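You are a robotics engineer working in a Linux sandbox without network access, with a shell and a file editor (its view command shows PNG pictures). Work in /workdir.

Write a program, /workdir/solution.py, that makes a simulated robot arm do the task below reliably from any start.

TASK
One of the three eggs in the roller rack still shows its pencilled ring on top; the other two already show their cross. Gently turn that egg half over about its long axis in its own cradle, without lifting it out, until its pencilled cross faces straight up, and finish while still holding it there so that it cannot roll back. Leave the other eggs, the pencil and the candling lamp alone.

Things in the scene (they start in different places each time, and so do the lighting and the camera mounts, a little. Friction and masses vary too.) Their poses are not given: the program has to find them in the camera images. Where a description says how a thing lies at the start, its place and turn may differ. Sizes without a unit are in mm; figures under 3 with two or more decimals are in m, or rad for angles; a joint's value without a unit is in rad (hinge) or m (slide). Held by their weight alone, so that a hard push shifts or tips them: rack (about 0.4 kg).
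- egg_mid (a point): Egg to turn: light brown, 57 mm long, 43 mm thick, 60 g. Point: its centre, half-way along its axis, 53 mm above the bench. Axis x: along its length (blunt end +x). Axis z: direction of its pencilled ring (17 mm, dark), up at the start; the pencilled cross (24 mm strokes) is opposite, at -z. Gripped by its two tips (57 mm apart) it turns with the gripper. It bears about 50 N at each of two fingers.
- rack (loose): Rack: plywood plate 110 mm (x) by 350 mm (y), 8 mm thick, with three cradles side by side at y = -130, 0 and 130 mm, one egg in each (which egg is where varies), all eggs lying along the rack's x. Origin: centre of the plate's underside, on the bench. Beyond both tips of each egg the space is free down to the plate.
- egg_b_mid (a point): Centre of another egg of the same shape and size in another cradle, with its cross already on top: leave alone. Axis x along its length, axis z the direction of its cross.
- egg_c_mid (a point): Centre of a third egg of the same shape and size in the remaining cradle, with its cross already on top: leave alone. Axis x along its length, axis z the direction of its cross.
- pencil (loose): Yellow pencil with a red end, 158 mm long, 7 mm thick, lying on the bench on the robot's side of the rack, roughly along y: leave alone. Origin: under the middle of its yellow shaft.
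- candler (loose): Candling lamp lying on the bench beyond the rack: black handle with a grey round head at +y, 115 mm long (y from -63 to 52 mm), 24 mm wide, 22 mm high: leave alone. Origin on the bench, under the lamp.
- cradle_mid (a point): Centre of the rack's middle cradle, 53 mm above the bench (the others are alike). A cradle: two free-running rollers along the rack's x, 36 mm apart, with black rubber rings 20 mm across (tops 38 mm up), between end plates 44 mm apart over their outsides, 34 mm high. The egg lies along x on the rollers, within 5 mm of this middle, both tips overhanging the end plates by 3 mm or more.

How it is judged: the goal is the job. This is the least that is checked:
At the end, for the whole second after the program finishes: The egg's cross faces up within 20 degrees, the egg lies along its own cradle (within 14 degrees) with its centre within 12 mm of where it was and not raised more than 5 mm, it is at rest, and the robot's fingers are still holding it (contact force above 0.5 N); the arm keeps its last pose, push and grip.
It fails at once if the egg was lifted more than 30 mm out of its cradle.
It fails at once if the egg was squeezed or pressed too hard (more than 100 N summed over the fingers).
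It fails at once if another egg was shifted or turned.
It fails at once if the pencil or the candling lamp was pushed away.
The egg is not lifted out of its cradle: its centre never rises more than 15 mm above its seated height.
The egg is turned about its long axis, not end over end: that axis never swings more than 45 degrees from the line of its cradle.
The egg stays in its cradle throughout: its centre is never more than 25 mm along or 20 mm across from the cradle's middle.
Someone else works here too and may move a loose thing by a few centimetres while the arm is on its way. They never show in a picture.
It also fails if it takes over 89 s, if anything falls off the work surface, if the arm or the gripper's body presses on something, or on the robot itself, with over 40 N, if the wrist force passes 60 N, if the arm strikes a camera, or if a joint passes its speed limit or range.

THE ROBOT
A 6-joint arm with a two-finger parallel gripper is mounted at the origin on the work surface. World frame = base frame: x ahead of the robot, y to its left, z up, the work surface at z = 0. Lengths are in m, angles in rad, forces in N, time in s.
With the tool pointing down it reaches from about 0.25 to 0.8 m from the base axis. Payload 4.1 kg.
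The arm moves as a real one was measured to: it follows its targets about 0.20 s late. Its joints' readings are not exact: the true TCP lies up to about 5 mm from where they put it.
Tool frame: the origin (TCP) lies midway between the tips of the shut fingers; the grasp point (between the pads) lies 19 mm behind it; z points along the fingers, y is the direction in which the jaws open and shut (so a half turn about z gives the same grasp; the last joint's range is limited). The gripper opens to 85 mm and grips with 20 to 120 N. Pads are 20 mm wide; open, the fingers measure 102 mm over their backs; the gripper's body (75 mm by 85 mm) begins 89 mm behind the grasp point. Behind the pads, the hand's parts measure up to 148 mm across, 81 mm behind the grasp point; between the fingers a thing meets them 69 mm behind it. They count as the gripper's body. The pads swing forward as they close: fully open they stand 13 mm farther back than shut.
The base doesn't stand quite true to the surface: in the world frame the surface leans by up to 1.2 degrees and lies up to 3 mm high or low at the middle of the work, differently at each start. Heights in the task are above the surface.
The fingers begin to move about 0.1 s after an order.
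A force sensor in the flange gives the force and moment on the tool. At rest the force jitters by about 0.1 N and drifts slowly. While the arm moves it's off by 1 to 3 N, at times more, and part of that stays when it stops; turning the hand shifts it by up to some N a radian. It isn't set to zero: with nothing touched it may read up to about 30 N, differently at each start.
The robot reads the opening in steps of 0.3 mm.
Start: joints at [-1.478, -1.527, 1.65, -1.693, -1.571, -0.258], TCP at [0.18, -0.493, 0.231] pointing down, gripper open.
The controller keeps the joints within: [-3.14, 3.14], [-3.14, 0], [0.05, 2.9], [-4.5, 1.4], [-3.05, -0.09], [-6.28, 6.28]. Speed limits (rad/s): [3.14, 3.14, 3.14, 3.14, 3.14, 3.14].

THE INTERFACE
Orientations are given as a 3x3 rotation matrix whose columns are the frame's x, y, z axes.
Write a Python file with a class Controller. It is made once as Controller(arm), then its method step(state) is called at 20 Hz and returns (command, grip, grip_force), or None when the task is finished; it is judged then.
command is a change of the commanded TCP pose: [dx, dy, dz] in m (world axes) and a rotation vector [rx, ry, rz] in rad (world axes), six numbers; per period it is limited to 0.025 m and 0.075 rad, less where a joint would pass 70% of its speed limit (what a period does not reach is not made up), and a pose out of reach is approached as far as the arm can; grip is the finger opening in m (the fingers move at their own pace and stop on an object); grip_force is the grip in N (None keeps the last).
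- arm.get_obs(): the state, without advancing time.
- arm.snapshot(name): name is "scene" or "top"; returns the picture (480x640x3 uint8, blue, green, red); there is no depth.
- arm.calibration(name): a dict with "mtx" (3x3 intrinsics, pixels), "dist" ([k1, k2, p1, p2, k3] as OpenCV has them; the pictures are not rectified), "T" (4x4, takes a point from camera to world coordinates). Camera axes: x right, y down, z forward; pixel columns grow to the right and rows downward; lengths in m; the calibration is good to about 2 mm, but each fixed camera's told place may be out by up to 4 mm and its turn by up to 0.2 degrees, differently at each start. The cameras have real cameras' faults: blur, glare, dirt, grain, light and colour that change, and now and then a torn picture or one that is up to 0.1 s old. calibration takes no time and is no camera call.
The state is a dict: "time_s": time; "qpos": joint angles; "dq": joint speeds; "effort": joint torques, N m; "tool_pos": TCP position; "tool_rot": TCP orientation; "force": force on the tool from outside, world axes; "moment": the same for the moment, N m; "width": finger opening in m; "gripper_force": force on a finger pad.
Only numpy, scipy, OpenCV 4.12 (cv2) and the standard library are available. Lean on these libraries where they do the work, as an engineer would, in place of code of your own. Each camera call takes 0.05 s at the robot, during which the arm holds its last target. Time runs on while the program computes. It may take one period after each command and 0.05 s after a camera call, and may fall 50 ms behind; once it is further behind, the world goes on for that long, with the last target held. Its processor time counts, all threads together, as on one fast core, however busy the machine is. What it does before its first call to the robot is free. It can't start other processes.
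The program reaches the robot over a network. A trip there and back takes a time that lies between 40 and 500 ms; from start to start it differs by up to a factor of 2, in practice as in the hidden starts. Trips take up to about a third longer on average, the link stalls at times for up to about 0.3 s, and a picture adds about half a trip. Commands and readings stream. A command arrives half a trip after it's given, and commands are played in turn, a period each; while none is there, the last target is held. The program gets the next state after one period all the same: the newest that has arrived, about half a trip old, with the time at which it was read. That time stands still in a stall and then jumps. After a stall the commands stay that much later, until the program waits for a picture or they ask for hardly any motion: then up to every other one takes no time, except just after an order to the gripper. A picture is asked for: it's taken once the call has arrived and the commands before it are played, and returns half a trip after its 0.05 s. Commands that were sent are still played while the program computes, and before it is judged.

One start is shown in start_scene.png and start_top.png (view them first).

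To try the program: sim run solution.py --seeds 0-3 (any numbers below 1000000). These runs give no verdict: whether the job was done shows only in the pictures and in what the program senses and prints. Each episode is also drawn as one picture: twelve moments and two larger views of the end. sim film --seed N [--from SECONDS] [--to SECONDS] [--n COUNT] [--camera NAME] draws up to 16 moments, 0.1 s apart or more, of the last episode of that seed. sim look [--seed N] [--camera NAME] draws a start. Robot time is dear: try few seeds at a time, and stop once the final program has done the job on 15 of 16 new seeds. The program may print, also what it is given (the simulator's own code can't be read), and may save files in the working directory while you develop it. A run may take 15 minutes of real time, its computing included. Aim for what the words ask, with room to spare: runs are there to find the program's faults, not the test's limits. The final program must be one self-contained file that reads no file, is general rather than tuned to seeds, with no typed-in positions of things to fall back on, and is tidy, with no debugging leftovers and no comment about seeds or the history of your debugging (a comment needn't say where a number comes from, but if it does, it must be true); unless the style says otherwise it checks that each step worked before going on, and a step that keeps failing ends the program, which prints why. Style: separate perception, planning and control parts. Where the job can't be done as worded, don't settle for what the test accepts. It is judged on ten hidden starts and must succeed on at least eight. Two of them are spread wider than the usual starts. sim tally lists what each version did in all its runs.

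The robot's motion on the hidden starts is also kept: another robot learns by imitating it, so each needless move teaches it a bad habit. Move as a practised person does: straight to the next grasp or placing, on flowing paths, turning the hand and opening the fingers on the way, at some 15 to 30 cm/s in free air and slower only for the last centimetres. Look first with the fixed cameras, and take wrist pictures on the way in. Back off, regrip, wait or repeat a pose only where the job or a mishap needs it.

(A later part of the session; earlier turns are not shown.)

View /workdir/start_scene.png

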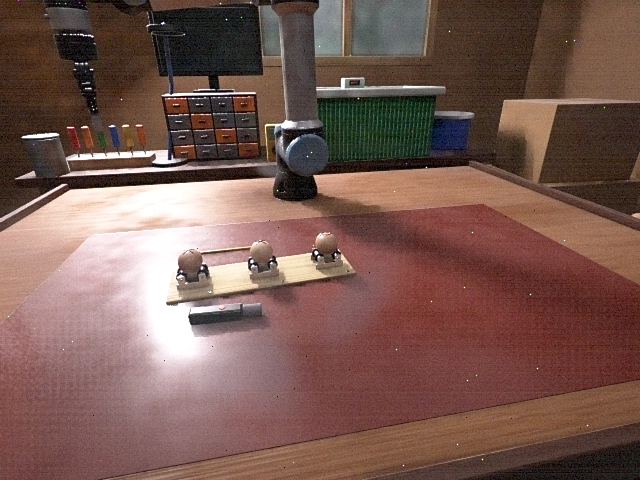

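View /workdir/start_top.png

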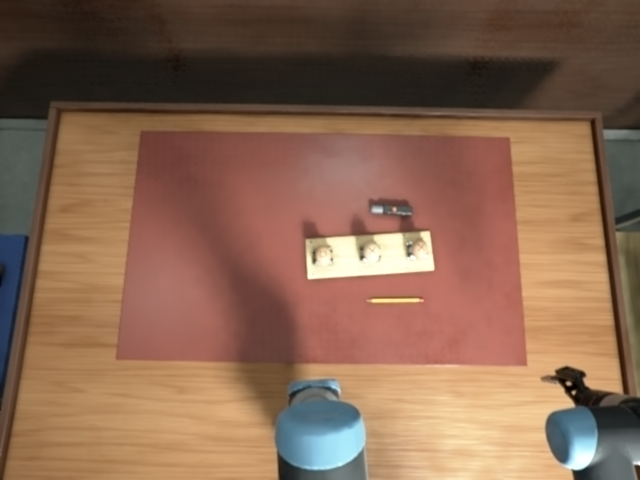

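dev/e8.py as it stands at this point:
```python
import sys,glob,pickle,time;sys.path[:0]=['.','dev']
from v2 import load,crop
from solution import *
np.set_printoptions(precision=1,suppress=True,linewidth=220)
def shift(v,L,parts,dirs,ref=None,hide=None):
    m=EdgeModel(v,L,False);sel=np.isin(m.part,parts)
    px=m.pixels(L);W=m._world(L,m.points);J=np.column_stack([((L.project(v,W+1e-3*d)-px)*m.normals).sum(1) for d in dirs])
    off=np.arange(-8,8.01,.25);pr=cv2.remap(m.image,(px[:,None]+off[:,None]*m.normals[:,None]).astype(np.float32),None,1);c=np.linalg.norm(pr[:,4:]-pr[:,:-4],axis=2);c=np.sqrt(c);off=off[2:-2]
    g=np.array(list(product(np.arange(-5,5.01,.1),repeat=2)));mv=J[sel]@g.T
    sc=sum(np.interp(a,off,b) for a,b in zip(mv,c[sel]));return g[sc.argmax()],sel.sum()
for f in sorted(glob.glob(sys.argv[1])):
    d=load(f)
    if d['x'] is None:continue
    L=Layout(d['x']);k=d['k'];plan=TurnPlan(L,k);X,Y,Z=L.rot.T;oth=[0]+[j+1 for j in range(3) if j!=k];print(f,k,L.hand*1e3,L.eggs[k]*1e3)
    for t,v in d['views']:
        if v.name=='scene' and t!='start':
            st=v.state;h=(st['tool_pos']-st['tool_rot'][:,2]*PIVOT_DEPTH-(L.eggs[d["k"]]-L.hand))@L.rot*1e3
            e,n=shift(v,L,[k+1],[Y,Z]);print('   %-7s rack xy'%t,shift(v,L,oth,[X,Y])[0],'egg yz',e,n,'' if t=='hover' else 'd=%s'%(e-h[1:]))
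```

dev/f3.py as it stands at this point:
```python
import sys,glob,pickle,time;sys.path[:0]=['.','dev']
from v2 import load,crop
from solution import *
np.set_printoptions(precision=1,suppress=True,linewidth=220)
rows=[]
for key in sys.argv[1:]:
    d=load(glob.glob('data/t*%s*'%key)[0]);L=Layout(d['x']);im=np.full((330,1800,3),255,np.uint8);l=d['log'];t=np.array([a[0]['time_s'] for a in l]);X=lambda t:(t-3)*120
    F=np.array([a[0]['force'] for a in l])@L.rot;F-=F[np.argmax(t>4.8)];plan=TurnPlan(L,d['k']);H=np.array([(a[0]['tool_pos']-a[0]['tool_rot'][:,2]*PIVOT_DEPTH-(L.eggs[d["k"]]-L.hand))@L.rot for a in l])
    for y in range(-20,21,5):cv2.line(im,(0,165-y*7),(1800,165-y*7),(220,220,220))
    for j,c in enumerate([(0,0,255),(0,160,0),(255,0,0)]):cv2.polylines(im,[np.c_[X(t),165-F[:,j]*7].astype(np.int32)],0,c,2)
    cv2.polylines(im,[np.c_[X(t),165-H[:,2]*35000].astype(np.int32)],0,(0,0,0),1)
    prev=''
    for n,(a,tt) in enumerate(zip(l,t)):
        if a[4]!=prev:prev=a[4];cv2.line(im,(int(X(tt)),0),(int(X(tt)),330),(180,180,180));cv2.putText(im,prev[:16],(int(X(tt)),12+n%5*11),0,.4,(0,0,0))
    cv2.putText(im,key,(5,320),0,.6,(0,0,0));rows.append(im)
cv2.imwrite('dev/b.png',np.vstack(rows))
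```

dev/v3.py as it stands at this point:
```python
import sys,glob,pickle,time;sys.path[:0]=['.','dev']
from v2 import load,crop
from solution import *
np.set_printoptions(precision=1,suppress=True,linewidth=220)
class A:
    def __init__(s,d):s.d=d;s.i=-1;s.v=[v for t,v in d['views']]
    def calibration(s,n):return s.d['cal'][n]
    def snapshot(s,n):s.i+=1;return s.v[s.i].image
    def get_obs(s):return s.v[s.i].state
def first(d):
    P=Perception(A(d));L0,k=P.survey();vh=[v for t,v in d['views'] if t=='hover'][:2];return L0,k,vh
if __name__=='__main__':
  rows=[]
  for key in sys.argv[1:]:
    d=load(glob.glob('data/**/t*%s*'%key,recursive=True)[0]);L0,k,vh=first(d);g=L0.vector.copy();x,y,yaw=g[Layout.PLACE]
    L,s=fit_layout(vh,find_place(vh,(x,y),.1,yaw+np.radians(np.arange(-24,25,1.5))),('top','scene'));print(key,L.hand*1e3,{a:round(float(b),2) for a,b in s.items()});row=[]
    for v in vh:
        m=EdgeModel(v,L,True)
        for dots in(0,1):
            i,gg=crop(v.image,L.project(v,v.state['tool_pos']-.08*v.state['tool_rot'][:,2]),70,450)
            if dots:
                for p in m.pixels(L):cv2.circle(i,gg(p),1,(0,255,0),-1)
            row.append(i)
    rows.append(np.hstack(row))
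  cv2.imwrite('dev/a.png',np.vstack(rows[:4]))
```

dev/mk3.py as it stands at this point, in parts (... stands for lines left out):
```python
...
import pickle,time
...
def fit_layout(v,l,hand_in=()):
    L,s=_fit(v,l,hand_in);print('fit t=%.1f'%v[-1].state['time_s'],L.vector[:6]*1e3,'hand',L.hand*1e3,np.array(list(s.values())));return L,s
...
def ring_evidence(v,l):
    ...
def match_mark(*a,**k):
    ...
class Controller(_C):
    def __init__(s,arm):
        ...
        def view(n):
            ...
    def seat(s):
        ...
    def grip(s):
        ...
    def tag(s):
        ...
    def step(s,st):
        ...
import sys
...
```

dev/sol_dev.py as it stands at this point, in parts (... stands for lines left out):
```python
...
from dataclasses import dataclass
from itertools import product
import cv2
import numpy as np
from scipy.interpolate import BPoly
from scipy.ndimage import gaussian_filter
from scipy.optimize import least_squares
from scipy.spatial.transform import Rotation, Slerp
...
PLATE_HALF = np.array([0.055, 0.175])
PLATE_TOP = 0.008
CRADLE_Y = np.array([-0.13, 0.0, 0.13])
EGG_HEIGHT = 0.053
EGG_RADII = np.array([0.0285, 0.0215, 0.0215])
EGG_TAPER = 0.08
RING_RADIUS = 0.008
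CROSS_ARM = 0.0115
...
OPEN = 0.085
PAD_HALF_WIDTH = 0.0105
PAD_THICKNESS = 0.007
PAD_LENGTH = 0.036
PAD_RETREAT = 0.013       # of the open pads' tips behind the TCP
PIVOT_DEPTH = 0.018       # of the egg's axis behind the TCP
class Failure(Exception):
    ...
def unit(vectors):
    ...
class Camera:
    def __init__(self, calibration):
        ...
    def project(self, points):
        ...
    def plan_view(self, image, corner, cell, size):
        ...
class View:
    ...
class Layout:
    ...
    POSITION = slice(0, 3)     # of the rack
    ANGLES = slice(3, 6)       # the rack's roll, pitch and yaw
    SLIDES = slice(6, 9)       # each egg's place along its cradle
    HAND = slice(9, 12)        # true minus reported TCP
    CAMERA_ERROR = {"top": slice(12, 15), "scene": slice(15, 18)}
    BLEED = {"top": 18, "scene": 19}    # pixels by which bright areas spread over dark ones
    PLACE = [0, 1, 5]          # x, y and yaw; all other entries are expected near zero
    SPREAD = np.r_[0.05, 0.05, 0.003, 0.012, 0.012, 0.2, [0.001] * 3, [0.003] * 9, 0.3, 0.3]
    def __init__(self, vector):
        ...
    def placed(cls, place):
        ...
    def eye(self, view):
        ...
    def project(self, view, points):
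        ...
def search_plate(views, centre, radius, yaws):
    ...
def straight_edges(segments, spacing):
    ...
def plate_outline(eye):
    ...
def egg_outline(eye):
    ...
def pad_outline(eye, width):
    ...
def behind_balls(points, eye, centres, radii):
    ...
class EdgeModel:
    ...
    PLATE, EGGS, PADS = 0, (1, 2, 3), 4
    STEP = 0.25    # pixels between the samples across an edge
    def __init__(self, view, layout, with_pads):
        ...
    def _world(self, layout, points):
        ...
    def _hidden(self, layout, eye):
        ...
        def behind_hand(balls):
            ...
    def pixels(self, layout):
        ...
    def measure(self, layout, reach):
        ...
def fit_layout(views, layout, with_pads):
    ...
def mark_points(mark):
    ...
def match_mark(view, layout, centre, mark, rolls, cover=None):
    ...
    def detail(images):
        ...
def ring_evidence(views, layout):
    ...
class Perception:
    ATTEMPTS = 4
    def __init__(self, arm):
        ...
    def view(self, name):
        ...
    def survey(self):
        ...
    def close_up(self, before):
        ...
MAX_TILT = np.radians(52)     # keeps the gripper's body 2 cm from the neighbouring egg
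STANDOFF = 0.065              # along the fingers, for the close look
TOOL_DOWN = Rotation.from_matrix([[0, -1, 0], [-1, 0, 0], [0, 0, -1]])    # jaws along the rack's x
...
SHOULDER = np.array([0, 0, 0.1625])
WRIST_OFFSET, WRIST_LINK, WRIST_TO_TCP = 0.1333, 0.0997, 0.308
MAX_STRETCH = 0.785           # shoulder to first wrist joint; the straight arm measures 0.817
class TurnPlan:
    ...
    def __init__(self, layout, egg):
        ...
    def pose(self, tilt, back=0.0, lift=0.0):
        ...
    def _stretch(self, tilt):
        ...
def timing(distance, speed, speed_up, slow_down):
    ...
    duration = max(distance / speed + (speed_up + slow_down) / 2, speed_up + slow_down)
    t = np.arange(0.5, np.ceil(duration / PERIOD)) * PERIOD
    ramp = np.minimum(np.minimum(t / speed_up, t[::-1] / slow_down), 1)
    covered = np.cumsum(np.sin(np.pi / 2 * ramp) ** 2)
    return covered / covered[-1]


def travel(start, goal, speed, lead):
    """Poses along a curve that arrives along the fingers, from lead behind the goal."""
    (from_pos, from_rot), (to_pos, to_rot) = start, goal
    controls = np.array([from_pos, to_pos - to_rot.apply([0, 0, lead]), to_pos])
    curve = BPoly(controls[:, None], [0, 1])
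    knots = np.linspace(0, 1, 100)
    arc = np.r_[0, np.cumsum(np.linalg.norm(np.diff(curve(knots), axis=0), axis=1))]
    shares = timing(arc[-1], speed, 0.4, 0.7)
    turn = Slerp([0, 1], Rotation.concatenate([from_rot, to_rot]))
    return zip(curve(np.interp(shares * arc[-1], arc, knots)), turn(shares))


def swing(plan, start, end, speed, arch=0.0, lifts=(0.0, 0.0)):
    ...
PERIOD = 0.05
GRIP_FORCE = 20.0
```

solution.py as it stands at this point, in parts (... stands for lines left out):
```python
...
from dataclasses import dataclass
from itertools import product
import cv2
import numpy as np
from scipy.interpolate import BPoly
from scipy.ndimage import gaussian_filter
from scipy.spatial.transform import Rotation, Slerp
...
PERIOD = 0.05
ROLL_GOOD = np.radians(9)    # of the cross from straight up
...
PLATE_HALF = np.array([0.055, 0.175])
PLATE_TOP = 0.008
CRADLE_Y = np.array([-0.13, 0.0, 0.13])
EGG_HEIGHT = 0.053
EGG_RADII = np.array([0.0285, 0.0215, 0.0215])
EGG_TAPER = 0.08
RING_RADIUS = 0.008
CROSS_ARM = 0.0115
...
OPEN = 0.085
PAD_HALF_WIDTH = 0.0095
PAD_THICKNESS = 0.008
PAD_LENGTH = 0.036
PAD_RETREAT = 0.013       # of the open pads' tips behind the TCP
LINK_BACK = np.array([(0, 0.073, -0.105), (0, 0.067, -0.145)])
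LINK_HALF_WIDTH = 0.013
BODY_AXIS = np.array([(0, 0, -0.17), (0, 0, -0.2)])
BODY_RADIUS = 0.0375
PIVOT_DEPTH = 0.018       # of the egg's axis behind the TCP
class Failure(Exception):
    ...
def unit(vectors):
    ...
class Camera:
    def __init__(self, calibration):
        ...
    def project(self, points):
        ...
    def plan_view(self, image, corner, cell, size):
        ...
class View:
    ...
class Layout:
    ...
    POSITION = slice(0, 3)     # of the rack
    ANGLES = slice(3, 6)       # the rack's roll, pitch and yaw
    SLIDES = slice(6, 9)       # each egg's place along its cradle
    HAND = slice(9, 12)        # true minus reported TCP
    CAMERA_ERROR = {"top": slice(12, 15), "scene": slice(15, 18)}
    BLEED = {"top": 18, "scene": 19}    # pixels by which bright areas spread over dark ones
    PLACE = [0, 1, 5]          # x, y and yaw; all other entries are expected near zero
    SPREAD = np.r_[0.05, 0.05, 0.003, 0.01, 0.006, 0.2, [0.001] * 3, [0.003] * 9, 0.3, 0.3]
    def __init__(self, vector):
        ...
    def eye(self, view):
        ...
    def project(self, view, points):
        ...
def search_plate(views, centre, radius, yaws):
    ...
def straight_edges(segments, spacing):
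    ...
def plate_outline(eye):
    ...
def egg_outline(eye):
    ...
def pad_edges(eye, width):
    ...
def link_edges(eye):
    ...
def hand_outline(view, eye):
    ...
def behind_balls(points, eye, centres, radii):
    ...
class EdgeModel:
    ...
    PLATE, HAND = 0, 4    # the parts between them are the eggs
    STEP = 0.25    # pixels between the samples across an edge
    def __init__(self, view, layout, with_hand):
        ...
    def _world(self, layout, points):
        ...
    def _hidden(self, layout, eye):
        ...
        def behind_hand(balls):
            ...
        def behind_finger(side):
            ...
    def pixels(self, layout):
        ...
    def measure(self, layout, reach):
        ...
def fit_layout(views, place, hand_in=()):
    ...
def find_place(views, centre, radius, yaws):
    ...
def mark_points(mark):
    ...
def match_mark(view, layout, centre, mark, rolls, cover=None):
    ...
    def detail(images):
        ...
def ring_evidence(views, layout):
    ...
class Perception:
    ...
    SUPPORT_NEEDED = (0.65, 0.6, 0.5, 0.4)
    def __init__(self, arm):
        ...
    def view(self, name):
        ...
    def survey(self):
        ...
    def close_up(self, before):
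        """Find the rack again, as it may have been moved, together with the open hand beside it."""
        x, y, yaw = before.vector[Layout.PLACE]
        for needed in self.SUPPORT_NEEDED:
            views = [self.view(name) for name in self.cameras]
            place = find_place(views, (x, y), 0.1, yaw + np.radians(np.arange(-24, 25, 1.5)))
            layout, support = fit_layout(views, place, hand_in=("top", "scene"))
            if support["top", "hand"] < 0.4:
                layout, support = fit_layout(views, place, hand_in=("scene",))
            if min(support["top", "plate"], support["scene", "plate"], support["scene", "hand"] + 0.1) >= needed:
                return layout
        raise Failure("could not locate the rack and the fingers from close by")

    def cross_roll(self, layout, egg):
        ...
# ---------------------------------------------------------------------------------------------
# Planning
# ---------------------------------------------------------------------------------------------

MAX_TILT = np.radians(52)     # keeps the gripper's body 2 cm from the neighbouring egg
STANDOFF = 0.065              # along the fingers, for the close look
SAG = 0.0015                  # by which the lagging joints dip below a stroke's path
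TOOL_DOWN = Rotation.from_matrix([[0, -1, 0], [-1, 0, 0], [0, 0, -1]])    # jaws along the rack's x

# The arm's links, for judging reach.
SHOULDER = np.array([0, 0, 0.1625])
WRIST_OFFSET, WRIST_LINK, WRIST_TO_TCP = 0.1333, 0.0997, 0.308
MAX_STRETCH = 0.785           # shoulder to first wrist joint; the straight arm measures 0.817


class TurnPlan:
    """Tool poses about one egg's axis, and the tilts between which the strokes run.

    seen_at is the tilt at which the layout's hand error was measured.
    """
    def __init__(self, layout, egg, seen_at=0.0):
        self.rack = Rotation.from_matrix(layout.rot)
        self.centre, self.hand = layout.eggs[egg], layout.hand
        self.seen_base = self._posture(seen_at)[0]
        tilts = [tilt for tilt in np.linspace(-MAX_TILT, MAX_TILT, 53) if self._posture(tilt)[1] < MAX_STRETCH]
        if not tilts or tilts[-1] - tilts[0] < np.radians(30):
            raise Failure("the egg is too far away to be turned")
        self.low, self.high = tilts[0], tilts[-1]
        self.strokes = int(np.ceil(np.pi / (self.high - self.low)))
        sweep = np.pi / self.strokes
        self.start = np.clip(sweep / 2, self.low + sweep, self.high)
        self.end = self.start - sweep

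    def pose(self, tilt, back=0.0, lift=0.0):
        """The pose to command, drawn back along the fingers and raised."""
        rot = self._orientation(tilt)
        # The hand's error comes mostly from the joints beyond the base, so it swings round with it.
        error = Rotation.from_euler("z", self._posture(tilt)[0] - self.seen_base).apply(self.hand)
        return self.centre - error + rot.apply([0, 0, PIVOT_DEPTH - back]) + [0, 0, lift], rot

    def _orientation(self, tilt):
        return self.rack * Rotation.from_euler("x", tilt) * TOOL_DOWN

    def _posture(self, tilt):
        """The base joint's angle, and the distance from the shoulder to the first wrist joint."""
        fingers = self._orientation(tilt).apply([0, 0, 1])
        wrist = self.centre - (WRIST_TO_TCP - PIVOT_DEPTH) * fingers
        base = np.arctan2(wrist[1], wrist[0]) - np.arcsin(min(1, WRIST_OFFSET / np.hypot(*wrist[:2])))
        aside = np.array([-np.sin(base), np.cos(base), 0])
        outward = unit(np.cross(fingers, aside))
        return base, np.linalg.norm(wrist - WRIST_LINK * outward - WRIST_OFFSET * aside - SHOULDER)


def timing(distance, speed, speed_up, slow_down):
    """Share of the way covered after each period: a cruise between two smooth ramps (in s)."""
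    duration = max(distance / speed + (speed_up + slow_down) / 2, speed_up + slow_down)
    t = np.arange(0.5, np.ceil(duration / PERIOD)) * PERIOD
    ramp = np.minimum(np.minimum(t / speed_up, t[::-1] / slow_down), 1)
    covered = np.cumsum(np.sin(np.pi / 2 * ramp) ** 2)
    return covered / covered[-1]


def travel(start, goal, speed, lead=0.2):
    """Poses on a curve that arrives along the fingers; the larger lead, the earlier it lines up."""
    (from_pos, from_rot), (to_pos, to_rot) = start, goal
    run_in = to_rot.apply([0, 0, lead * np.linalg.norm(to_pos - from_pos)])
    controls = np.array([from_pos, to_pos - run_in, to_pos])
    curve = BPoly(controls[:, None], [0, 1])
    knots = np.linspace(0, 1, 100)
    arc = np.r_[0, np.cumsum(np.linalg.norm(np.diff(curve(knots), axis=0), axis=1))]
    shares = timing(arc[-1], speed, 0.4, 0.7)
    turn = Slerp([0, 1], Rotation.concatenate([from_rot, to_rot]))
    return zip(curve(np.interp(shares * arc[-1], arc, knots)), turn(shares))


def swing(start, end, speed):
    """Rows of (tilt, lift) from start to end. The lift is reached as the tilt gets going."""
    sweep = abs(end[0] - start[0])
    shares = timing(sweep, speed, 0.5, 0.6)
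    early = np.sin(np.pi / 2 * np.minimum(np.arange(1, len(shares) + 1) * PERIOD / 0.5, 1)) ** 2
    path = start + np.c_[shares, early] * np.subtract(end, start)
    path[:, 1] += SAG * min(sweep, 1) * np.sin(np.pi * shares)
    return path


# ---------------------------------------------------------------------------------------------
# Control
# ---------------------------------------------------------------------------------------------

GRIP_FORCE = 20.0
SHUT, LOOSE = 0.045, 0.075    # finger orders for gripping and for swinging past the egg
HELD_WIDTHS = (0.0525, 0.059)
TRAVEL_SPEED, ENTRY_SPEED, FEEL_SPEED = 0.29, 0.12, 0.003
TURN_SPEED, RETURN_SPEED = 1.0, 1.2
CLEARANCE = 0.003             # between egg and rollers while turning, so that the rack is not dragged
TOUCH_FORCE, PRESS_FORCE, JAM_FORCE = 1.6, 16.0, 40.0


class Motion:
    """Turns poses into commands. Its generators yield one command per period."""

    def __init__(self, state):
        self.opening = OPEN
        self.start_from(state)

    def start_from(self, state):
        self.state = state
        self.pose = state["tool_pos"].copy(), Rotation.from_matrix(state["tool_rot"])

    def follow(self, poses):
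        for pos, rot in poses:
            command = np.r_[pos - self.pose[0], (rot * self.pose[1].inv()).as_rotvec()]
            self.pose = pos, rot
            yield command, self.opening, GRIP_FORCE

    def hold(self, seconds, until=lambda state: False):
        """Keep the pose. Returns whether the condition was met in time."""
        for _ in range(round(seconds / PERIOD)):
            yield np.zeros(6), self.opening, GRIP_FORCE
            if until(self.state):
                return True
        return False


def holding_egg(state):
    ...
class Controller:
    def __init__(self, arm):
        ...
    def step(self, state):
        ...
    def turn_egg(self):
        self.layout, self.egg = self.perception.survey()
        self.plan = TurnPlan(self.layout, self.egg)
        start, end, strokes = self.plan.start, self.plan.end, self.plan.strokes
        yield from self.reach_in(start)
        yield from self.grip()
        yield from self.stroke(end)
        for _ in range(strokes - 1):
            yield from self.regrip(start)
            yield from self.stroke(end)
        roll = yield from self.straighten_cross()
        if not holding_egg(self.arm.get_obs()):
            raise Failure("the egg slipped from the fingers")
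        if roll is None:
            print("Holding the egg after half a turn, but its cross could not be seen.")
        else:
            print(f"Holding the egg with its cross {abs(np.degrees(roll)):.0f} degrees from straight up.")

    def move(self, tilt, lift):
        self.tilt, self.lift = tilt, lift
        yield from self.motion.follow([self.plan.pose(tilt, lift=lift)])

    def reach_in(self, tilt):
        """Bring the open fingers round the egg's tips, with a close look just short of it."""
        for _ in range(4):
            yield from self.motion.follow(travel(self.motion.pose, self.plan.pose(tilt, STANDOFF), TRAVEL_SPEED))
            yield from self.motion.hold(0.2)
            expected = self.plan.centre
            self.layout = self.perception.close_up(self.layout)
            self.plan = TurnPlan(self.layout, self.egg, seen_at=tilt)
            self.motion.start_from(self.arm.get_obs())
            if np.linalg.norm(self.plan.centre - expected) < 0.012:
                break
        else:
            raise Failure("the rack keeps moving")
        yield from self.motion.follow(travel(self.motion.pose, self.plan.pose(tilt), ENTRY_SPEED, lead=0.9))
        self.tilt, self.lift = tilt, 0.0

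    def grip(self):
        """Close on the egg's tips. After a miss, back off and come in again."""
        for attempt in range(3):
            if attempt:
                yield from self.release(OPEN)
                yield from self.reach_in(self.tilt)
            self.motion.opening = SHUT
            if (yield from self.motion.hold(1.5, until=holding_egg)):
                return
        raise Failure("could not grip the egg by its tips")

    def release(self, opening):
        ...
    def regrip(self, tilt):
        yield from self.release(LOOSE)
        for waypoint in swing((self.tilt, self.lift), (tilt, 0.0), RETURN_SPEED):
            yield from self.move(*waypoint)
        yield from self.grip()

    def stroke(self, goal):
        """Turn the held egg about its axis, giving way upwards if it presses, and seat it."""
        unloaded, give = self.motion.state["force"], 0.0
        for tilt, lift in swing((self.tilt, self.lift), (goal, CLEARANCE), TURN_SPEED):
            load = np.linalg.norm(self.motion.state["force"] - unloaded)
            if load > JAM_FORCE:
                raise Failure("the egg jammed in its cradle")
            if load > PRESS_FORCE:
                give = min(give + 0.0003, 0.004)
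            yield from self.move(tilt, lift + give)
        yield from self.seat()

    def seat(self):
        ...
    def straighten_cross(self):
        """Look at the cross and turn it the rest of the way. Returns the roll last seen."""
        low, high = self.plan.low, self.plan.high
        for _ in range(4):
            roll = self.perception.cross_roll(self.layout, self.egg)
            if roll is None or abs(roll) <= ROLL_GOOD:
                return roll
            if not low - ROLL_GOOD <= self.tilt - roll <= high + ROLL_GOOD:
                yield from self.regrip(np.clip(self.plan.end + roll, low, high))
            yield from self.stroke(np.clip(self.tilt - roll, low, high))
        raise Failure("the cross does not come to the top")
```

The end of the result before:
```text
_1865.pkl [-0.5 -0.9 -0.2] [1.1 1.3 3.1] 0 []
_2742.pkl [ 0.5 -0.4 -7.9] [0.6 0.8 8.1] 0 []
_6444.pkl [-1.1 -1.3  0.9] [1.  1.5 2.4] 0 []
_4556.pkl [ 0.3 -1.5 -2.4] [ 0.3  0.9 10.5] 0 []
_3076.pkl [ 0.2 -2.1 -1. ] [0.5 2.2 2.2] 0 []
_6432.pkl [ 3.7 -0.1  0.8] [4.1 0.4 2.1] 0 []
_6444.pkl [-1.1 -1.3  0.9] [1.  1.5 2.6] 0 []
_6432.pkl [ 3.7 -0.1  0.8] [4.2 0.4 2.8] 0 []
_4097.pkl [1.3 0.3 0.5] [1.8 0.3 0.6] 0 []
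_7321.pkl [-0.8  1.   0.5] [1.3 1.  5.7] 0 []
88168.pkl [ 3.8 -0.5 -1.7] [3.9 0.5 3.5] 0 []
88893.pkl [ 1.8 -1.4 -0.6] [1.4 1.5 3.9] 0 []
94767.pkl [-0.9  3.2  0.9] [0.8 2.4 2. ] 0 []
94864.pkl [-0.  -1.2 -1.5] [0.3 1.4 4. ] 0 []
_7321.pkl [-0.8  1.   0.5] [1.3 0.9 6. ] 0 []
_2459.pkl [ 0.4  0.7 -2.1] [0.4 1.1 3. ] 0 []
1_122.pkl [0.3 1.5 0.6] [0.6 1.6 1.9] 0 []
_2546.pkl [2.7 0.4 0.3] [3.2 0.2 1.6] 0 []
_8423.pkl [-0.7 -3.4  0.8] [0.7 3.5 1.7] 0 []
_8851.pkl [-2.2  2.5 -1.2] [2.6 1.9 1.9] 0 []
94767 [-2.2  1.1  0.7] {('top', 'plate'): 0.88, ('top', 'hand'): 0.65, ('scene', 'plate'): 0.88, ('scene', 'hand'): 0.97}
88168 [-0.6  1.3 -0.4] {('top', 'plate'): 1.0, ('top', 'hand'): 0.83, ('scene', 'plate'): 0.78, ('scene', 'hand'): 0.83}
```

```bash
cd /workdir; mv data/t3_* data/old/; sed -i "s/L,s=_fit(v,l,hand_in);print(/L,s=_fit(v,l,hand_in);len(v)>1 and print(/" dev/mk3.py; python3 dev/mk3.py; sim run dev/t3.py --seeds 15 | grep -v drawn; sim run dev/t3.py --seeds 18-22 | grep -v drawn; python3 dev/e8.py 'data/t3_*' | cut -c1-40;  python3 dev/f3.py $(ls data/t3_* | sed 's/.*_\([0-9]*\.pkl\)/_\1/')
```

```text
seed 15: ran (18.8 s, 0.17 s of it while the program computed)
  peaks (forces smoothed over 0.04 s; joint_speed as a share of its limit): {'wrist_N': 7.2, 'joint_speed': 0.37}
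  printed:
    fit t=0.6 [ 513.06  130.99   -1.51   16.42   -4.29 -317.42] hand [0. 0. 0.] [1.   0.   0.97 0.  ]
    ring [ 1.45 -1.36 -1.52]
    fit t=4.1 [ 514.08  130.46   -1.87   15.9    -5.04 -317.07] hand [-2.74  1.57 -0.33] [0.99 1.   0.97 0.91]
    seat -0.1
    seat -0.1
    cross 0.81 2
    Holding the egg with its cross 2 degrees from straight up.
    egg 0 tilts [ 45. -45. -45.] lift -0.1 defl [ 0.09 -0.05  0.09] t 16.4
    data/t3_1799226360_2459.pkl
1 run
seed 18: ran (17.72 s, 0.26 s of it while the program computed)
  peaks (forces smoothed over 0.04 s; joint_speed as a share of its limit): {'wrist_N': 4.31, 'joint_speed': 0.37}
  printed:
    fit t=0.4 [ 554.43   68.08   -0.98    9.45   -7.92 -291.83] hand [0. 0. 0.] [1.   0.   0.78 0.  ]
    ring [-0.99 -0.67  0.93]
    fit t=4.7 [ 554.59   67.67   -0.29   11.43   -7.92 -295.09] hand [-0.67  0.77 -0.86] [0.96 0.65 0.79 1.  ]
    seat 0.7
    seat 0.6
    cross 0.62 2
    Holding the egg with its cross 2 degrees from straight up.
    egg 2 tilts [ 45. -45. -45.] lift 0.6 defl [ 0.06 -0.05  0.05] t 15.6
    data/t3_1799226397_7270.pkl
seed 19: ran (18.48 s, 0.27 s of it while the program computed)
  peaks (forces smoothed over 0.04 s; joint_speed as a share of its limit): {'wrist_N': 5.07, 'joint_speed': 0.37}
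  printed:
    fit t=0.5 [ 653.47   48.92    0.05   11.46   -7.68 -305.84] hand [0. 0. 0.] [1.   0.   0.96 0.  ]
    ring [-1.44  1.43 -1.44]
    fit t=4.6 [ 654.37   47.42    0.21   11.22   -8.34 -307.99] hand [-1.87  2.73 -1.06] [1.   0.83 0.94 0.88]
    seat 0.0
    seat -0.0
    cross 0.75 0
    Holding the egg with its cross 0 degrees from straight up.
    egg 1 tilts [ 45. -45. -45.] lift -0.0 defl [ 0.06 -0.09  0.07] t 16.2
    data/t3_1799226399_7902.pkl
seed 20: ran (16.74 s, 0.24 s of it while the program computed)
  peaks (forces smoothed over 0.04 s; joint_speed as a share of its limit): {'wrist_N': 7.03, 'joint_speed': 0.37}
  printed:
    fit t=0.5 [481.8   90.2   -0.48 -13.67  -9.03  14.22] hand [0. 0. 0.] [1.   0.   0.94 0.  ]
    ring [ 1.34 -1.37 -1.4 ]
    fit t=4.1 [480.36  92.31  -2.29 -14.39  -8.16  15.17] hand [-1.78 -1.03  1.8 ] [1.   0.67 0.97 0.96]
    seat 2.2
    seat 2.3
    cross 0.68 4
    Holding the egg with its cross 4 degrees from straight up.
    egg 0 tilts [ 45. -45. -45.] lift 2.3 defl [ 0.15 -0.11  0.21] t 14.4
    data/t3_1799226396_4122.pkl
seed 21: ran (18.93 s, 0.28 s of it while the program computed)
  peaks (forces smoothed over 0.04 s; joint_speed as a share of its limit): {'wrist_N': 5.65, 'joint_speed': 0.37}
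  printed:
    fit t=0.5 [ 610.97    4.9     1.65  -13.45    4.93 -288.49] hand [0. 0. 0.] [0.97 0.   0.78 0.  ]
    ring [-1.51 -1.62  1.46]
    fit t=4.7 [ 611.47    3.93    0.16   -8.15    3.87 -298.25] hand [-0.61  1.55  1.37] [1.   0.8  0.86 0.51]
    fit t=5.4 [ 611.52    3.93    0.16   -8.52    3.96 -297.73] hand [-0.59  1.48  1.45] [1.   0.76 0.85 0.5 ]
    seat 0.5
    seat 0.6
    cross 0.80 -2
    Holding the egg with its cross 2 degrees from straight up.
    egg 2 tilts [ 45. -45. -45.] lift 0.6 defl [ 0.04 -0.01  0.11] t 16.6
    data/t3_1799226402_7608.pkl
seed 22: ran (17.23 s, 0.2 s of it while the program computed)
  peaks (forces smoothed over 0.04 s; joint_speed as a share of its limit): {'wrist_N': 4.34, 'joint_speed': 0.35}
  printed:
    fit t=0.5 [608.55 -38.42  -1.63  -1.01   6.84 104.44] hand [0. 0. 0.] [1.   0.   0.77 0.  ]
    ring [ 1.58 -1.62 -1.49]
    fit t=4.0 [609.94 -38.97  -2.1   -3.48   3.88 104.81] hand [-3.3   0.56  1.11] [1.   0.96 0.73 0.76]
    seat 2.0
    seat 2.1
    cross 0.74 -2
    Holding the egg with its cross 2 degrees from straight up.
    egg 0 tilts [ 45. -45. -45.] lift 2.1 defl [ 0.06 -0.12  0.16] t 14.9
    data/t3_1799226436_8671.pkl
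5 run
data/t3_1799226360_2459.pkl 0 [-2.7  1.6
   hover   rack xy [-0. -0.] egg yz [-0.
   end     rack xy [-0. -0.] egg yz [-0.
   end     rack xy [-0. -0.] egg yz [-0.
data/t3_1799226396_4122.pkl 0 [-1.8 -1. 
   hover   rack xy [-0. -0.] egg yz [-0.
   end     rack xy [-0. -0.] egg yz [ 1.
   end     rack xy [-0. -0.] egg yz [0.4
data/t3_1799226397_7270.pkl 2 [-0.7  0.8
   hover   rack xy [-0. -0.] egg yz [ 0.
   end     rack xy [-0. -0.] egg yz [-0.
   end     rack xy [-0. -0.] egg yz [2.3
data/t3_1799226399_7902.pkl 1 [-1.9  2.7
   hover   rack xy [-0. -0.] egg yz [-0.
   end     rack xy [0.6 0.4] egg yz [0.8
   end     rack xy [0.6 0.4] egg yz [0.8
data/t3_1799226402_7608.pkl 2 [-0.6  1.5
   hover   rack xy [-0. -0.] egg yz [0.6
   hover   rack xy [-0. -0.] egg yz [0.4
   end     rack xy [-0. -0.] egg yz [-0.
   end     rack xy [-0. -0.] egg yz [-0.
data/t3_1799226436_8671.pkl 0 [-3.3  0.6
   hover   rack xy [ 0.7 -0.5] egg yz [ 
   end     rack xy [ 1.3 -0.4] egg yz [0
   end     rack xy [ 1.3 -0.4] egg yz [0
```

```bash
cd /workdir; cat > dev/v6.py <<'E'
import sys,glob;sys.path[:0]=['.','dev']
from v3 import *
seen=set();cells=[]
for f in sorted(glob.glob('data/**/t[23]_*',recursive=True),key=lambda f:f.split('_')[1],reverse=True):
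    d=load(f);key=d['cal']['top']['T'][0,3]
    if key in seen:continue
    seen.add(key);L=Layout(d['x']);g=[]
    for v in([v for t,v in d['views'] if v.name=='scene'][i] for i in(0,-1)):
        i=cv2.getRectSubPix(v.image,(300,180),tuple(L.project(v,L.origin))).mean(2);g.append(i/np.median(i)*120)
    cells.append(np.dstack([g[0],g[0],g[1]]).clip(0,255).astype(np.uint8))
cells+=[cells[0]*0]*(-len(cells)%6);cv2.imwrite('dev/a.png',np.vstack([np.hstack(cells[i:i+6]) for i in range(0,len(cells),6)]))
E
python3 dev/v6.py; sim film --seed 21 --from 0.5 --to 16.5 --n 16
```

View /workdir/dev/a.png

```text
picture: /workdir/pics/part_0_21.png
```

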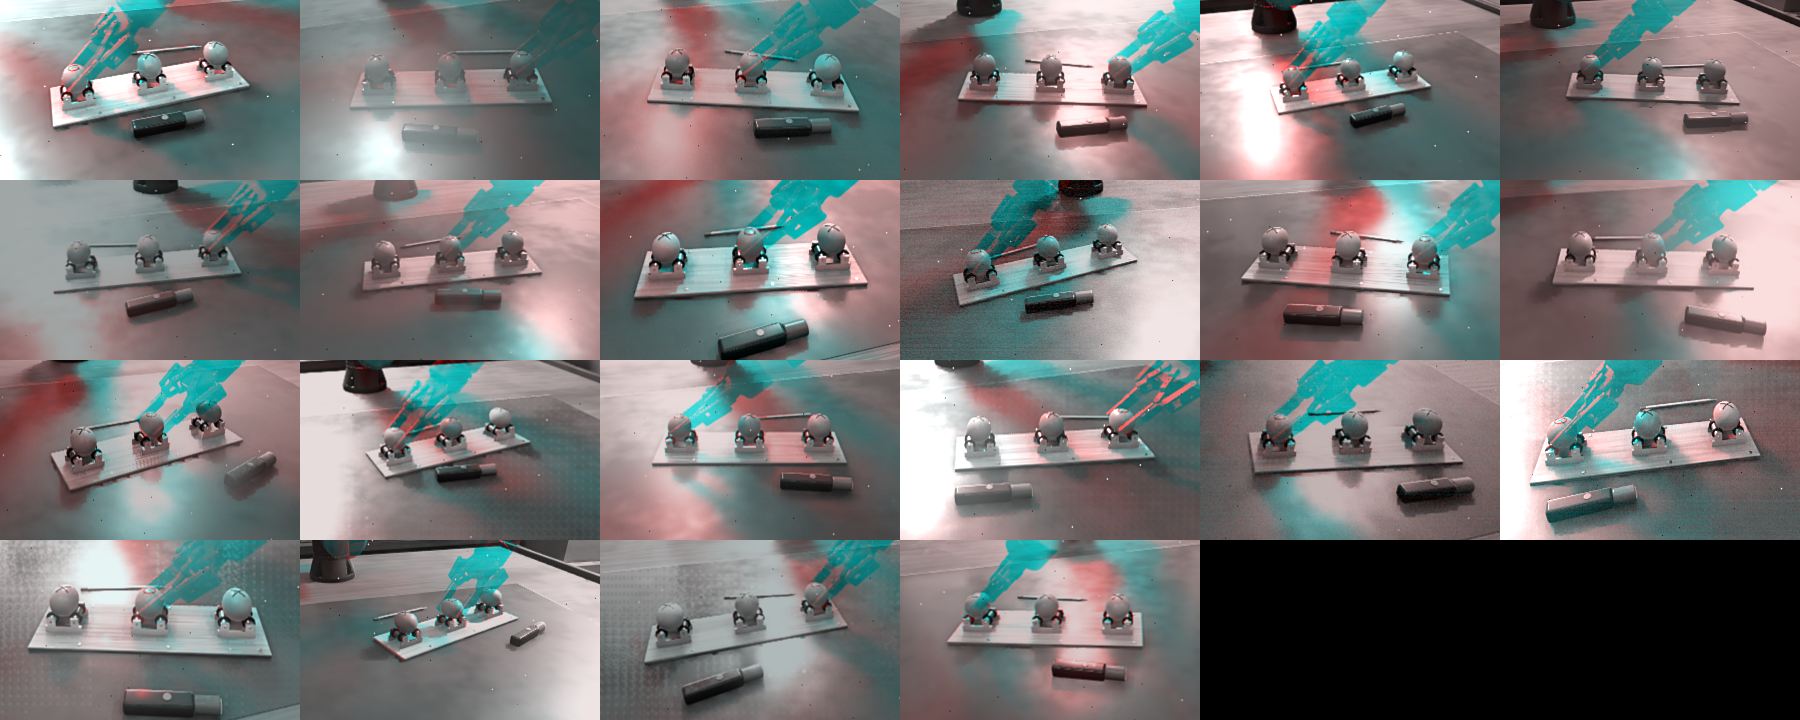

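View /workdir/pics/part_0_21.png

```bash
cd /workdir; python3 - <<'E'
s=open('solution.py').read()
def rep(a,b,n=1):
    global s
    assert s.count(a)==n,(a,s.count(a));s=s.replace(a,b)
rep('''            if min(support["top", "plate"], support["scene", "plate"], support["scene", "hand"] + 0.1) >= needed:
''','''            plate = min(support["top", "plate"], support["scene", "plate"])
            if plate >= needed and support["scene", "hand"] >= 0.75 * needed:
''')
rep('''        self.strokes = int(np.ceil(np.pi / (self.high - self.low)))
        sweep = np.pi / self.strokes
''','''        strokes = np.ceil(np.pi / (self.high - self.low) - 1e-6)
        sweep = np.pi / strokes
''')
rep('''        start, end, strokes = self.plan.start, self.plan.end, self.plan.strokes
        yield from self.reach_in(start)
        yield from self.grip()
        yield from self.stroke(end)
        for _ in range(strokes - 1):
            yield from self.regrip(start)
            yield from self.stroke(end)
''','''        yield from self.reach_in()
        yield from self.grip()
        remaining = np.pi
        while True:
            sweep = min(remaining, self.tilt - self.plan.end)
            yield from self.stroke(self.tilt - sweep)
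            remaining -= sweep
            if remaining < ROLL_GOOD / 2:
                break
            yield from self.regrip(self.plan.start)
''')
rep("def reach_in(self, tilt):","def reach_in(self):")
rep('''        for _ in range(4):
            yield from self.motion.follow(travel(self.motion.pose, self.plan.pose(tilt, STANDOFF), TRAVEL_SPEED))
            yield from self.motion.hold(0.2)
            expected = self.plan.centre
''','''        for _ in range(4):
            tilt, expected = self.plan.start, self.plan.centre
            yield from self.motion.travel_to(self.plan.pose(tilt, back=STANDOFF), TRAVEL_SPEED, lead=0.2)
            yield from self.motion.hold(0.2)
''')
rep('''        yield from self.motion.follow(travel(self.motion.pose, self.plan.pose(tilt), ENTRY_SPEED, lead=0.9))
        self.tilt, self.lift = tilt, 0.0
''','''        self.tilt, self.lift = self.plan.start, 0.0
        yield from self.motion.travel_to(self.plan.pose(self.tilt), ENTRY_SPEED, lead=0.9)
''')
rep("yield from self.reach_in(self.tilt)","yield from self.reach_in()")
rep("speed, lead=0.2):","speed, lead):")
rep('''    def follow(self, poses):
        for pos, rot in poses:
            command = np.r_[pos - self.pose[0], (rot * self.pose[1].inv()).as_rotvec()]
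            self.pose = pos, rot
            yield command, self.opening, GRIP_FORCE
''','''    def command(self, pos, rot):
        change = np.r_[pos - self.pose[0], (rot * self.pose[1].inv()).as_rotvec()]
        self.pose = pos, rot
        return change, self.opening, GRIP_FORCE

    def travel_to(self, goal, speed, lead):
        for pose in travel(self.pose, goal, speed, lead):
            yield self.command(*pose)
''')
rep("            yield np.zeros(6), self.opening, GRIP_FORCE\n","            yield self.command(*self.pose)\n")
rep("        yield from self.motion.follow([self.plan.pose(tilt, lift=lift)])","        return self.motion.command(*self.plan.pose(tilt, lift=lift))")
s=s.replace("yield from self.move(","yield self.move(")
open('solution.py','w').write(s)
E
python3 dev/mk3.py
mk(){ cat dev/t3.py - > dev/$1.py; }
mk inj_moved <<'E'
_sv=Perception.survey
def survey(s):
    L,k=_sv(s);v=L.vector.copy();v[Layout.PLACE]+=[-.025,.03,.1];return Layout(v),k
Perception.survey=survey
_st=_C.stroke;N=[0]
def stroke(s,goal):
    N[0]+=1
    if N[0]==1:goal+=np.radians(35)
    yield from _st(s,goal)
_C.stroke=stroke
E
mk inj_far <<'E'
_sv=Perception.survey
def survey(s):
    L,k=_sv(s);return L,0
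Perception.survey=survey
E
mk inj_three <<'E'
MAX_STRETCH=0.64
_h=holding_egg;T=[]
def holding_egg(st):
    if not T:T.append(st['time_s'])
    return _h(st) and st['time_s']>T[0]+2.5
E
mv data/t3_* data/old/; sim run dev/inj_moved.py --seeds 23; sim run dev/inj_far.py --seeds 43; sim run dev/inj_three.py --seeds 4
```

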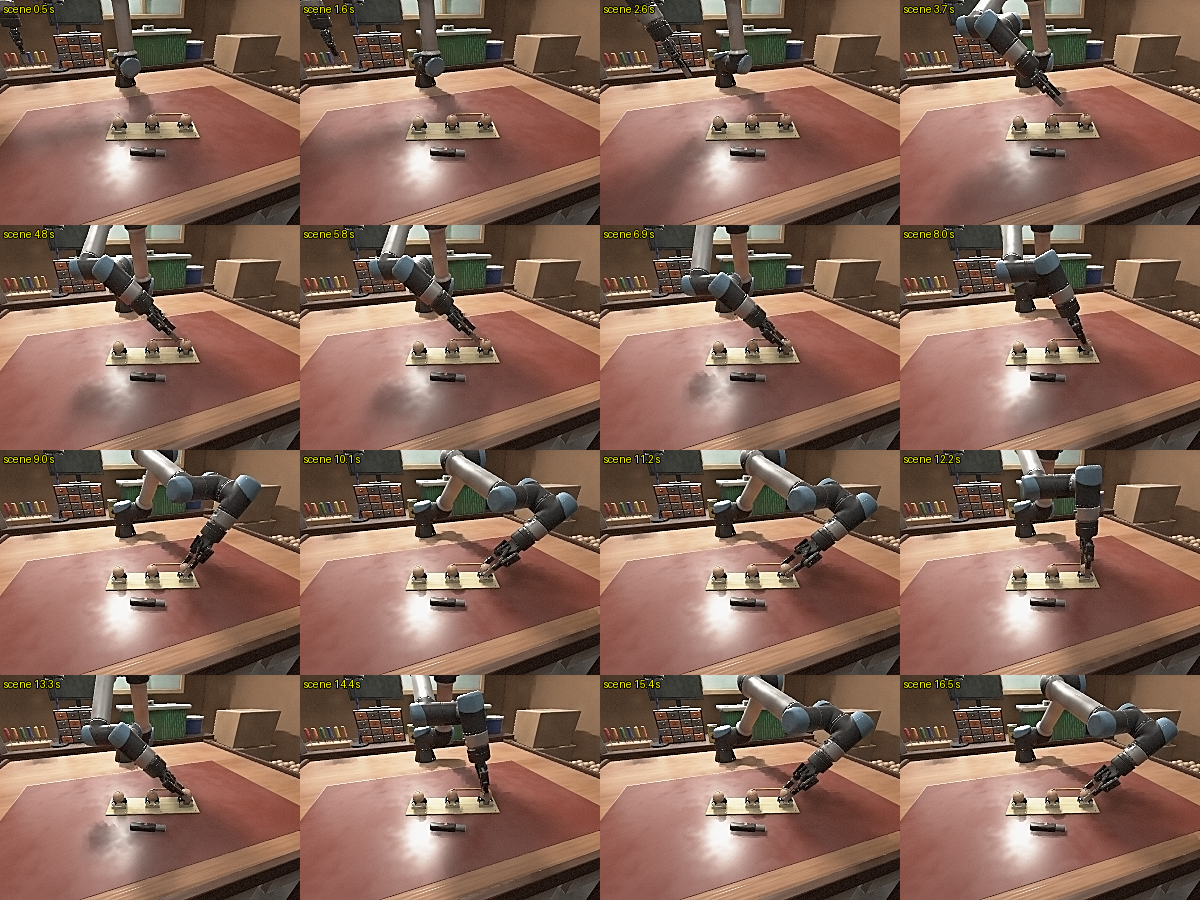

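```text
seed 23: ran (24.3 s, 0.22 s of it while the program computed)
  peaks (forces smoothed over 0.04 s; joint_speed as a share of its limit): {'wrist_N': 7.04, 'joint_speed': 0.38}
  printed:
    fit t=0.5 [ 514.64   55.23    0.6    -8.13   -7.11 -274.96] hand [0. 0. 0.] [1.   0.   0.97 0.  ]
    ring [-1.4  -1.44  1.59]
    fit t=4.7 [ 515.68   55.98   -0.26   -6.66   -7.52 -279.64] hand [-2.59 -1.34 -0.24] [1.   0.91 0.97 0.7 ]
    fit t=6.6 [ 514.84   55.64    0.65   -5.8    -7.69 -281.03] hand [-1.86 -0.3  -0.14] [0.96 0.74 0.98 0.73]
    seat 1.1
    seat 0.4
    cross 0.20 -6
    cross 0.78 36
    seat -0.3
    cross 0.80 2
    Holding the egg with its cross 2 degrees from straight up.
    egg 2 tilts [ 45. -45. -45.] lift -0.3 defl [ 0.09 -0.08  0.11] t 22.1
    data/t3_1799226574_3175.pkl
seed 23 drawn, picture: /workdir/pics/film_30_23.png
1 run
seed 43: ran (17.11 s, 0.21 s of it while the program computed)
  peaks (forces smoothed over 0.04 s; joint_speed as a share of its limit): {'wrist_N': 8.76, 'joint_speed': 0.58}
  printed:
    fit t=0.6 [ 631.46 -170.93    3.08   -3.53   -6.51  238.78] hand [0. 0. 0.] [0.99 0.   0.9  0.  ]
    ring [-1.62  1.47 -1.5 ]
    fit t=4.0 [ 632.95 -171.67    2.69   -2.19   -5.28  239.61] hand [-2.77  1.19  0.18] [1.   0.91 0.88 0.67]
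    seat 2.6
    seat 3.1
    cross 0.20 24
    cross 0.39 -32
    cross 0.32 24
    cross 0.35 -32
    Holding the egg after half a turn, but its cross could not be seen.
    egg 0 tilts [ 40. -50. -50.] lift 3.1 defl [ 0.05 -0.23  0.46] t 14.5
    data/t3_1799226627_6025.pkl
seed 43 drawn, picture: /workdir/pics/film_31_43.png
1 run
seed 4: ran (27.17 s, 0.38 s of it while the program computed)
  peaks (forces smoothed over 0.04 s; joint_speed as a share of its limit): {'wrist_N': 5.12, 'joint_speed': 0.36}
  printed:
    fit t=0.6 [ 709.82  -34.48   -0.2    -2.42   -0.59 -296.75] hand [0. 0. 0.] [1.   0.   0.96 0.  ]
    ring [-1.39  1.5  -1.52]
    fit t=4.9 [ 712.21  -34.62   -0.98   -1.84    0.56 -297.6 ] hand [-3.36  0.21 -1.  ] [1.   0.91 0.93 0.8 ]
    fit t=10.0 [ 712.04  -34.55   -0.95   -2.02    0.6  -297.94] hand [-3.42  0.26 -1.05] [1.   0.96 0.93 0.76]
    seat 1.9
    seat 1.9
    seat 2.0
    cross 0.17 18
    cross 0.15 16
    cross 0.18 18
    cross 0.26 28
    Holding the egg after half a turn, but its cross could not be seen.
    egg 1 tilts [ 50. -10. -10.] lift 2.0 defl [ 0.12 -0.15  0.1 ] t 24.1
    data/t3_1799226708_2057.pkl
seed 4 drawn, picture: /workdir/pics/film_32_4.png
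1 run
```

```bash
cd /workdir; cat > dev/kin.py <<'E'
import sys;sys.path[:0]=['.']
from solution import *
from multiprocessing import Pool
np.set_printoptions(precision=2,suppress=True,linewidth=200)
a=[0,-.425,-.3922,0,0,0];dd=[.1625,0,0,.1333,.0997,.308];al=[np.pi/2,0,0,np.pi/2,-np.pi/2,0];E=np.array([[0,1,0],[-1,0,0],[0,0,1.]])
def fk(q):
    T=np.diag([-1.,-1,1,1]);Z=[];O=[]
    for i in range(6):
        Z.append(T[:3,2]);O.append(T[:3,3]);ct,s,ca,sa=np.cos(q[i]),np.sin(q[i]),np.cos(al[i]),np.sin(al[i]);T=T@np.array([[ct,-s*ca,s*sa,a[i]*ct],[s,ct*ca,-ct*sa,a[i]*s],[0,sa,ca,dd[i]],[0,0,0,1]])
    Z=np.array(Z);return T[:3,3],T[:3,:3]@E,np.vstack([np.cross(Z,T[:3,3]-np.array(O)).T,Z.T])
def run(q,poses):
    Q=[q];w=0;prev=None
    for p,R in poses:
        for i in range(3):
            P,M,J=fk(q);q=q+np.linalg.solve(J,np.r_[p-P,Rotation.from_matrix(R.as_matrix()@M.T).as_rotvec()])
        Q.append(q)
        if prev is not None:w=max(w,(R*prev.inv()).magnitude())
        prev=R
    Q=np.array(Q);return Q,abs(np.diff(Q,axis=0)).max()/.05/3.14,w
lo=np.array([-3.14,-3.14,.05,-4.5,-3.05,-6.28]);hi=np.array([3.14,0,2.9,1.4,-.09,6.28])
def job(c):
    x,y,yaw,k=c;v=np.zeros(20);v[Layout.PLACE]=x,y,np.radians(yaw)
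    try:p=TurnPlan(Layout(v),k)
    except Failure:return [*c]+[np.nan]*7
    q=np.array([-1.478,-1.527,1.65,-1.693,-1.571,-.258]);P,M,_=fk(q);h=p.pose(p.start,back=STANDOFF)
    Q1,s1,w=run(q,travel((P,Rotation.from_matrix(M)),h,TRAVEL_SPEED,.2));Q2,_,_=run(Q1[-1],travel(h,p.pose(p.start),ENTRY_SPEED,.9))
    Q3,s3,_=run(Q2[-1],[p.pose(t,lift=l) for t,l in swing((p.start,0),(p.end,0),RETURN_SPEED)]);Q=np.vstack([Q1,Q2,Q3])
    return [*c,np.degrees(p.start),np.degrees(p.end),s1,w,s3,min((Q-lo).min(),(hi-Q).min()),Q[:,2].min()]
with Pool(4) as P:r=np.array(P.map(job,list(product((.36,.45,.6,.7,.76),(-.27,-.14,0,.14,.27),(-32,0,32),(0,1,2)))))
print('unreachable',r[np.isnan(r[:,4])][:,:4]);r=r[~np.isnan(r[:,4])]
for j,sg in((6,-1),(7,-1),(8,-1),(9,1)):print(r[np.argsort(sg*r[:,j])[:5]])
E
OMP_NUM_THREADS=1 python3 dev/kin.py
```

```text
unreachable []
[[   0.7    -0.14   32.      1.     40.    -50.    834.31    0.02    0.52 -138.85   -0.37]
 [   0.76   -0.27   32.      2.     40.    -50.    145.81    0.02    0.52  -38.19  -38.14]
 [   0.76    0.27   32.      1.     42.    -48.     87.12    0.01    0.37  -16.85  -16.8 ]
 [   0.6    -0.27    0.      0.     45.    -45.     74.61    0.03    0.48  -13.75  -13.7 ]
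 [   0.6    -0.27   32.      1.     45.    -45.     25.28    0.02    0.59   -0.97   -0.66]]
[[  0.36  -0.27 -32.     0.    45.   -45.     0.37   0.08   0.37   0.61   1.55]
 [  0.45  -0.27 -32.     0.    45.   -45.     0.36   0.07   0.38   0.7    1.47]
 [  0.36  -0.14 -32.     0.    45.   -45.     0.28   0.06   0.38   0.5    1.65]
 [  0.36  -0.27 -32.     1.    45.   -45.     0.31   0.06   0.38   0.69   1.63]
 [  0.45  -0.14 -32.     0.    45.   -45.     0.31   0.05   0.38   0.7    1.64]]
[[  0.36  -0.27  32.     2.    45.   -45.     0.15   0.03   0.99  -0.12   1.65]
 [  0.36  -0.27  32.     1.    45.   -45.     0.18   0.04   0.76   0.16   1.32]
 [  0.36  -0.14  32.     1.    45.   -45.     0.16   0.03   0.73   0.1    1.58]
 [  0.45  -0.27  32.     2.    45.   -45.     0.17   0.03   0.71   0.16   1.49]
 [  0.36  -0.14  32.     0.    45.   -45.     0.18   0.03   0.69   0.32   1.16]]
[[   0.7    -0.14   32.      1.     40.    -50.    834.31    0.02    0.52 -138.85   -0.37]
 [   0.76   -0.27   32.      2.     40.    -50.    145.81    0.02    0.52  -38.19  -38.14]
 [   0.76    0.27   32.      1.     42.    -48.     87.12    0.01    0.37  -16.85  -16.8 ]
 [   0.6    -0.27    0.      0.     45.    -45.     74.61    0.03    0.48  -13.75  -13.7 ]
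 [   0.7     0.27   32.      0.     38.    -52.     17.1     0.01    0.39   -3.     -2.95]]
```

```bash
cd /workdir; python3 - <<'E'
s=open('solution.py').read()
def rep(a,b,n=1):
    global s
    assert s.count(a)==n,(a,s.count(a));s=s.replace(a,b)
a=s.index("    def _posture(self, tilt):");b=s.index("def timing")
s=s[:a]+'''    def _wrist(self, tilt, back=0.0):
        """The wrist's position, the fingers' direction and the base joint's angle."""
        fingers = self._orientation(tilt).apply([0, 0, 1])
        wrist = self.centre - (WRIST_TO_TCP - PIVOT_DEPTH + back) * fingers
        base = np.arctan2(wrist[1], wrist[0]) - np.arcsin(min(1, WRIST_OFFSET / np.hypot(*wrist[:2])))
        return wrist, fingers, base

    def _reachable(self, tilt):
        # The hand comes in on the side of positive tilts, and needs room to stand off there.
        wrist, fingers, base = self._wrist(tilt, back=STANDOFF if tilt > 0 else 0.0)
        aside = np.array([-np.sin(base), np.cos(base), 0])
        forearm_end = wrist - WRIST_LINK * unit(np.cross(fingers, aside)) - WRIST_OFFSET * aside
        return np.hypot(*wrist[:2]) > MIN_WRIST_RADIUS and np.linalg.norm(forearm_end - SHOULDER) < MAX_STRETCH


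'''+s[b:]
rep("self._posture(seen_at)[0]","self._wrist(seen_at)[2]");rep("self._posture(tilt)[0]","self._wrist(tilt)[2]");rep("self._posture(tilt)[1] < MAX_STRETCH","self._reachable(tilt)")
rep("MAX_STRETCH = 0.785           # shoulder to first wrist joint; the straight arm measures 0.817\n","MAX_STRETCH = 0.785           # shoulder to the forearm's end; the straight arm measures 0.817\nMIN_WRIST_RADIUS = 0.29       # from the base's axis\n")
rep('"the egg is too far away to be turned"','"the arm has no room to turn the egg where it lies"')
rep("    shares = timing(arc[-1], speed, 0.4, 0.7)\n","    angle = (to_rot * from_rot.inv()).magnitude()\n    shares = timing(max(arc[-1] / speed, angle / TURN_SPEED), 0.4, 0.7)\n")
rep('''def timing(distance, speed, speed_up, slow_down):
    """Share of the way covered after each period: a cruise between two smooth ramps (in s)."""
    duration = max(distance / speed + (speed_up + slow_down) / 2, speed_up + slow_down)
''','''def timing(at_full_speed, speed_up, slow_down):
    """Share of the way covered after each period, from the times for the way and for two smooth ramps."""
    duration = max(at_full_speed + (speed_up + slow_down) / 2, speed_up + slow_down)
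''')
rep("timing(sweep, speed, 0.5, 0.6)","timing(sweep / speed, 0.5, 0.6)")
sp="TRAVEL_SPEED, ENTRY_SPEED, FEEL_SPEED = 0.29, 0.12, 0.003\nTURN_SPEED, RETURN_SPEED = 1.0, 1.2\n"
rep(sp,"");rep("TOOL_DOWN = ",sp+"TOOL_DOWN = ")
open('solution.py','w').write(s)
E
OMP_NUM_THREADS=1 python3 dev/kin.py
```

```text
unreachable []
[[  0.36   0.27 -32.     2.    45.   -45.     0.65   0.02   0.59   0.35   1.05]
 [  0.45   0.27 -32.     1.    45.   -45.     0.59   0.02   0.45   0.32   1.32]
 [  0.36   0.14 -32.     2.    45.   -45.     0.59   0.02   0.41   0.26   1.43]
 [  0.45   0.14 -32.     2.    45.   -45.     0.49   0.02   0.44   0.48   1.14]
 [  0.36   0.27 -32.     0.     6.   -39.     0.48   0.02   0.3    0.37   1.65]]
[[  0.36  -0.27 -32.     0.    45.   -45.     0.23   0.05   0.37   0.61   1.55]
 [  0.36  -0.27 -32.     1.    45.   -45.     0.27   0.05   0.38   0.69   1.63]
 [  0.36  -0.14 -32.     0.    45.   -45.     0.24   0.05   0.38   0.5    1.65]
 [  0.45  -0.27 -32.     0.    45.   -45.     0.28   0.05   0.38   0.7    1.47]
 [  0.45  -0.14 -32.     0.    45.   -45.     0.29   0.05   0.38   0.7    1.64]]
[[  0.36  -0.14  32.     0.    45.   -45.     0.18   0.03   0.69   0.32   1.16]
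 [  0.36  -0.27  32.     0.    45.   -45.     0.35   0.04   0.68   0.47   0.7 ]
 [  0.45  -0.27  32.     1.    45.   -45.     0.2    0.03   0.67   0.39   1.03]
 [  0.36  -0.27  32.     1.    52.   -38.     0.22   0.04   0.66   0.22   1.2 ]
 [  0.45  -0.14  32.     0.    45.   -45.     0.24   0.03   0.62   0.56   0.8 ]]
[[  0.36  -0.27  32.     1.    52.   -38.     0.22   0.04   0.66   0.22   1.2 ]
 [  0.36   0.    32.     1.    45.   -45.     0.15   0.02   0.45   0.22   1.65]
 [  0.45  -0.14  32.     2.    45.   -45.     0.16   0.02   0.5    0.23   1.65]
 [  0.36  -0.14  32.     1.    34.   -26.     0.16   0.02   0.49   0.26   1.65]
 [  0.36   0.14 -32.     2.    45.   -45.     0.59   0.02   0.41   0.26   1.43]]
```

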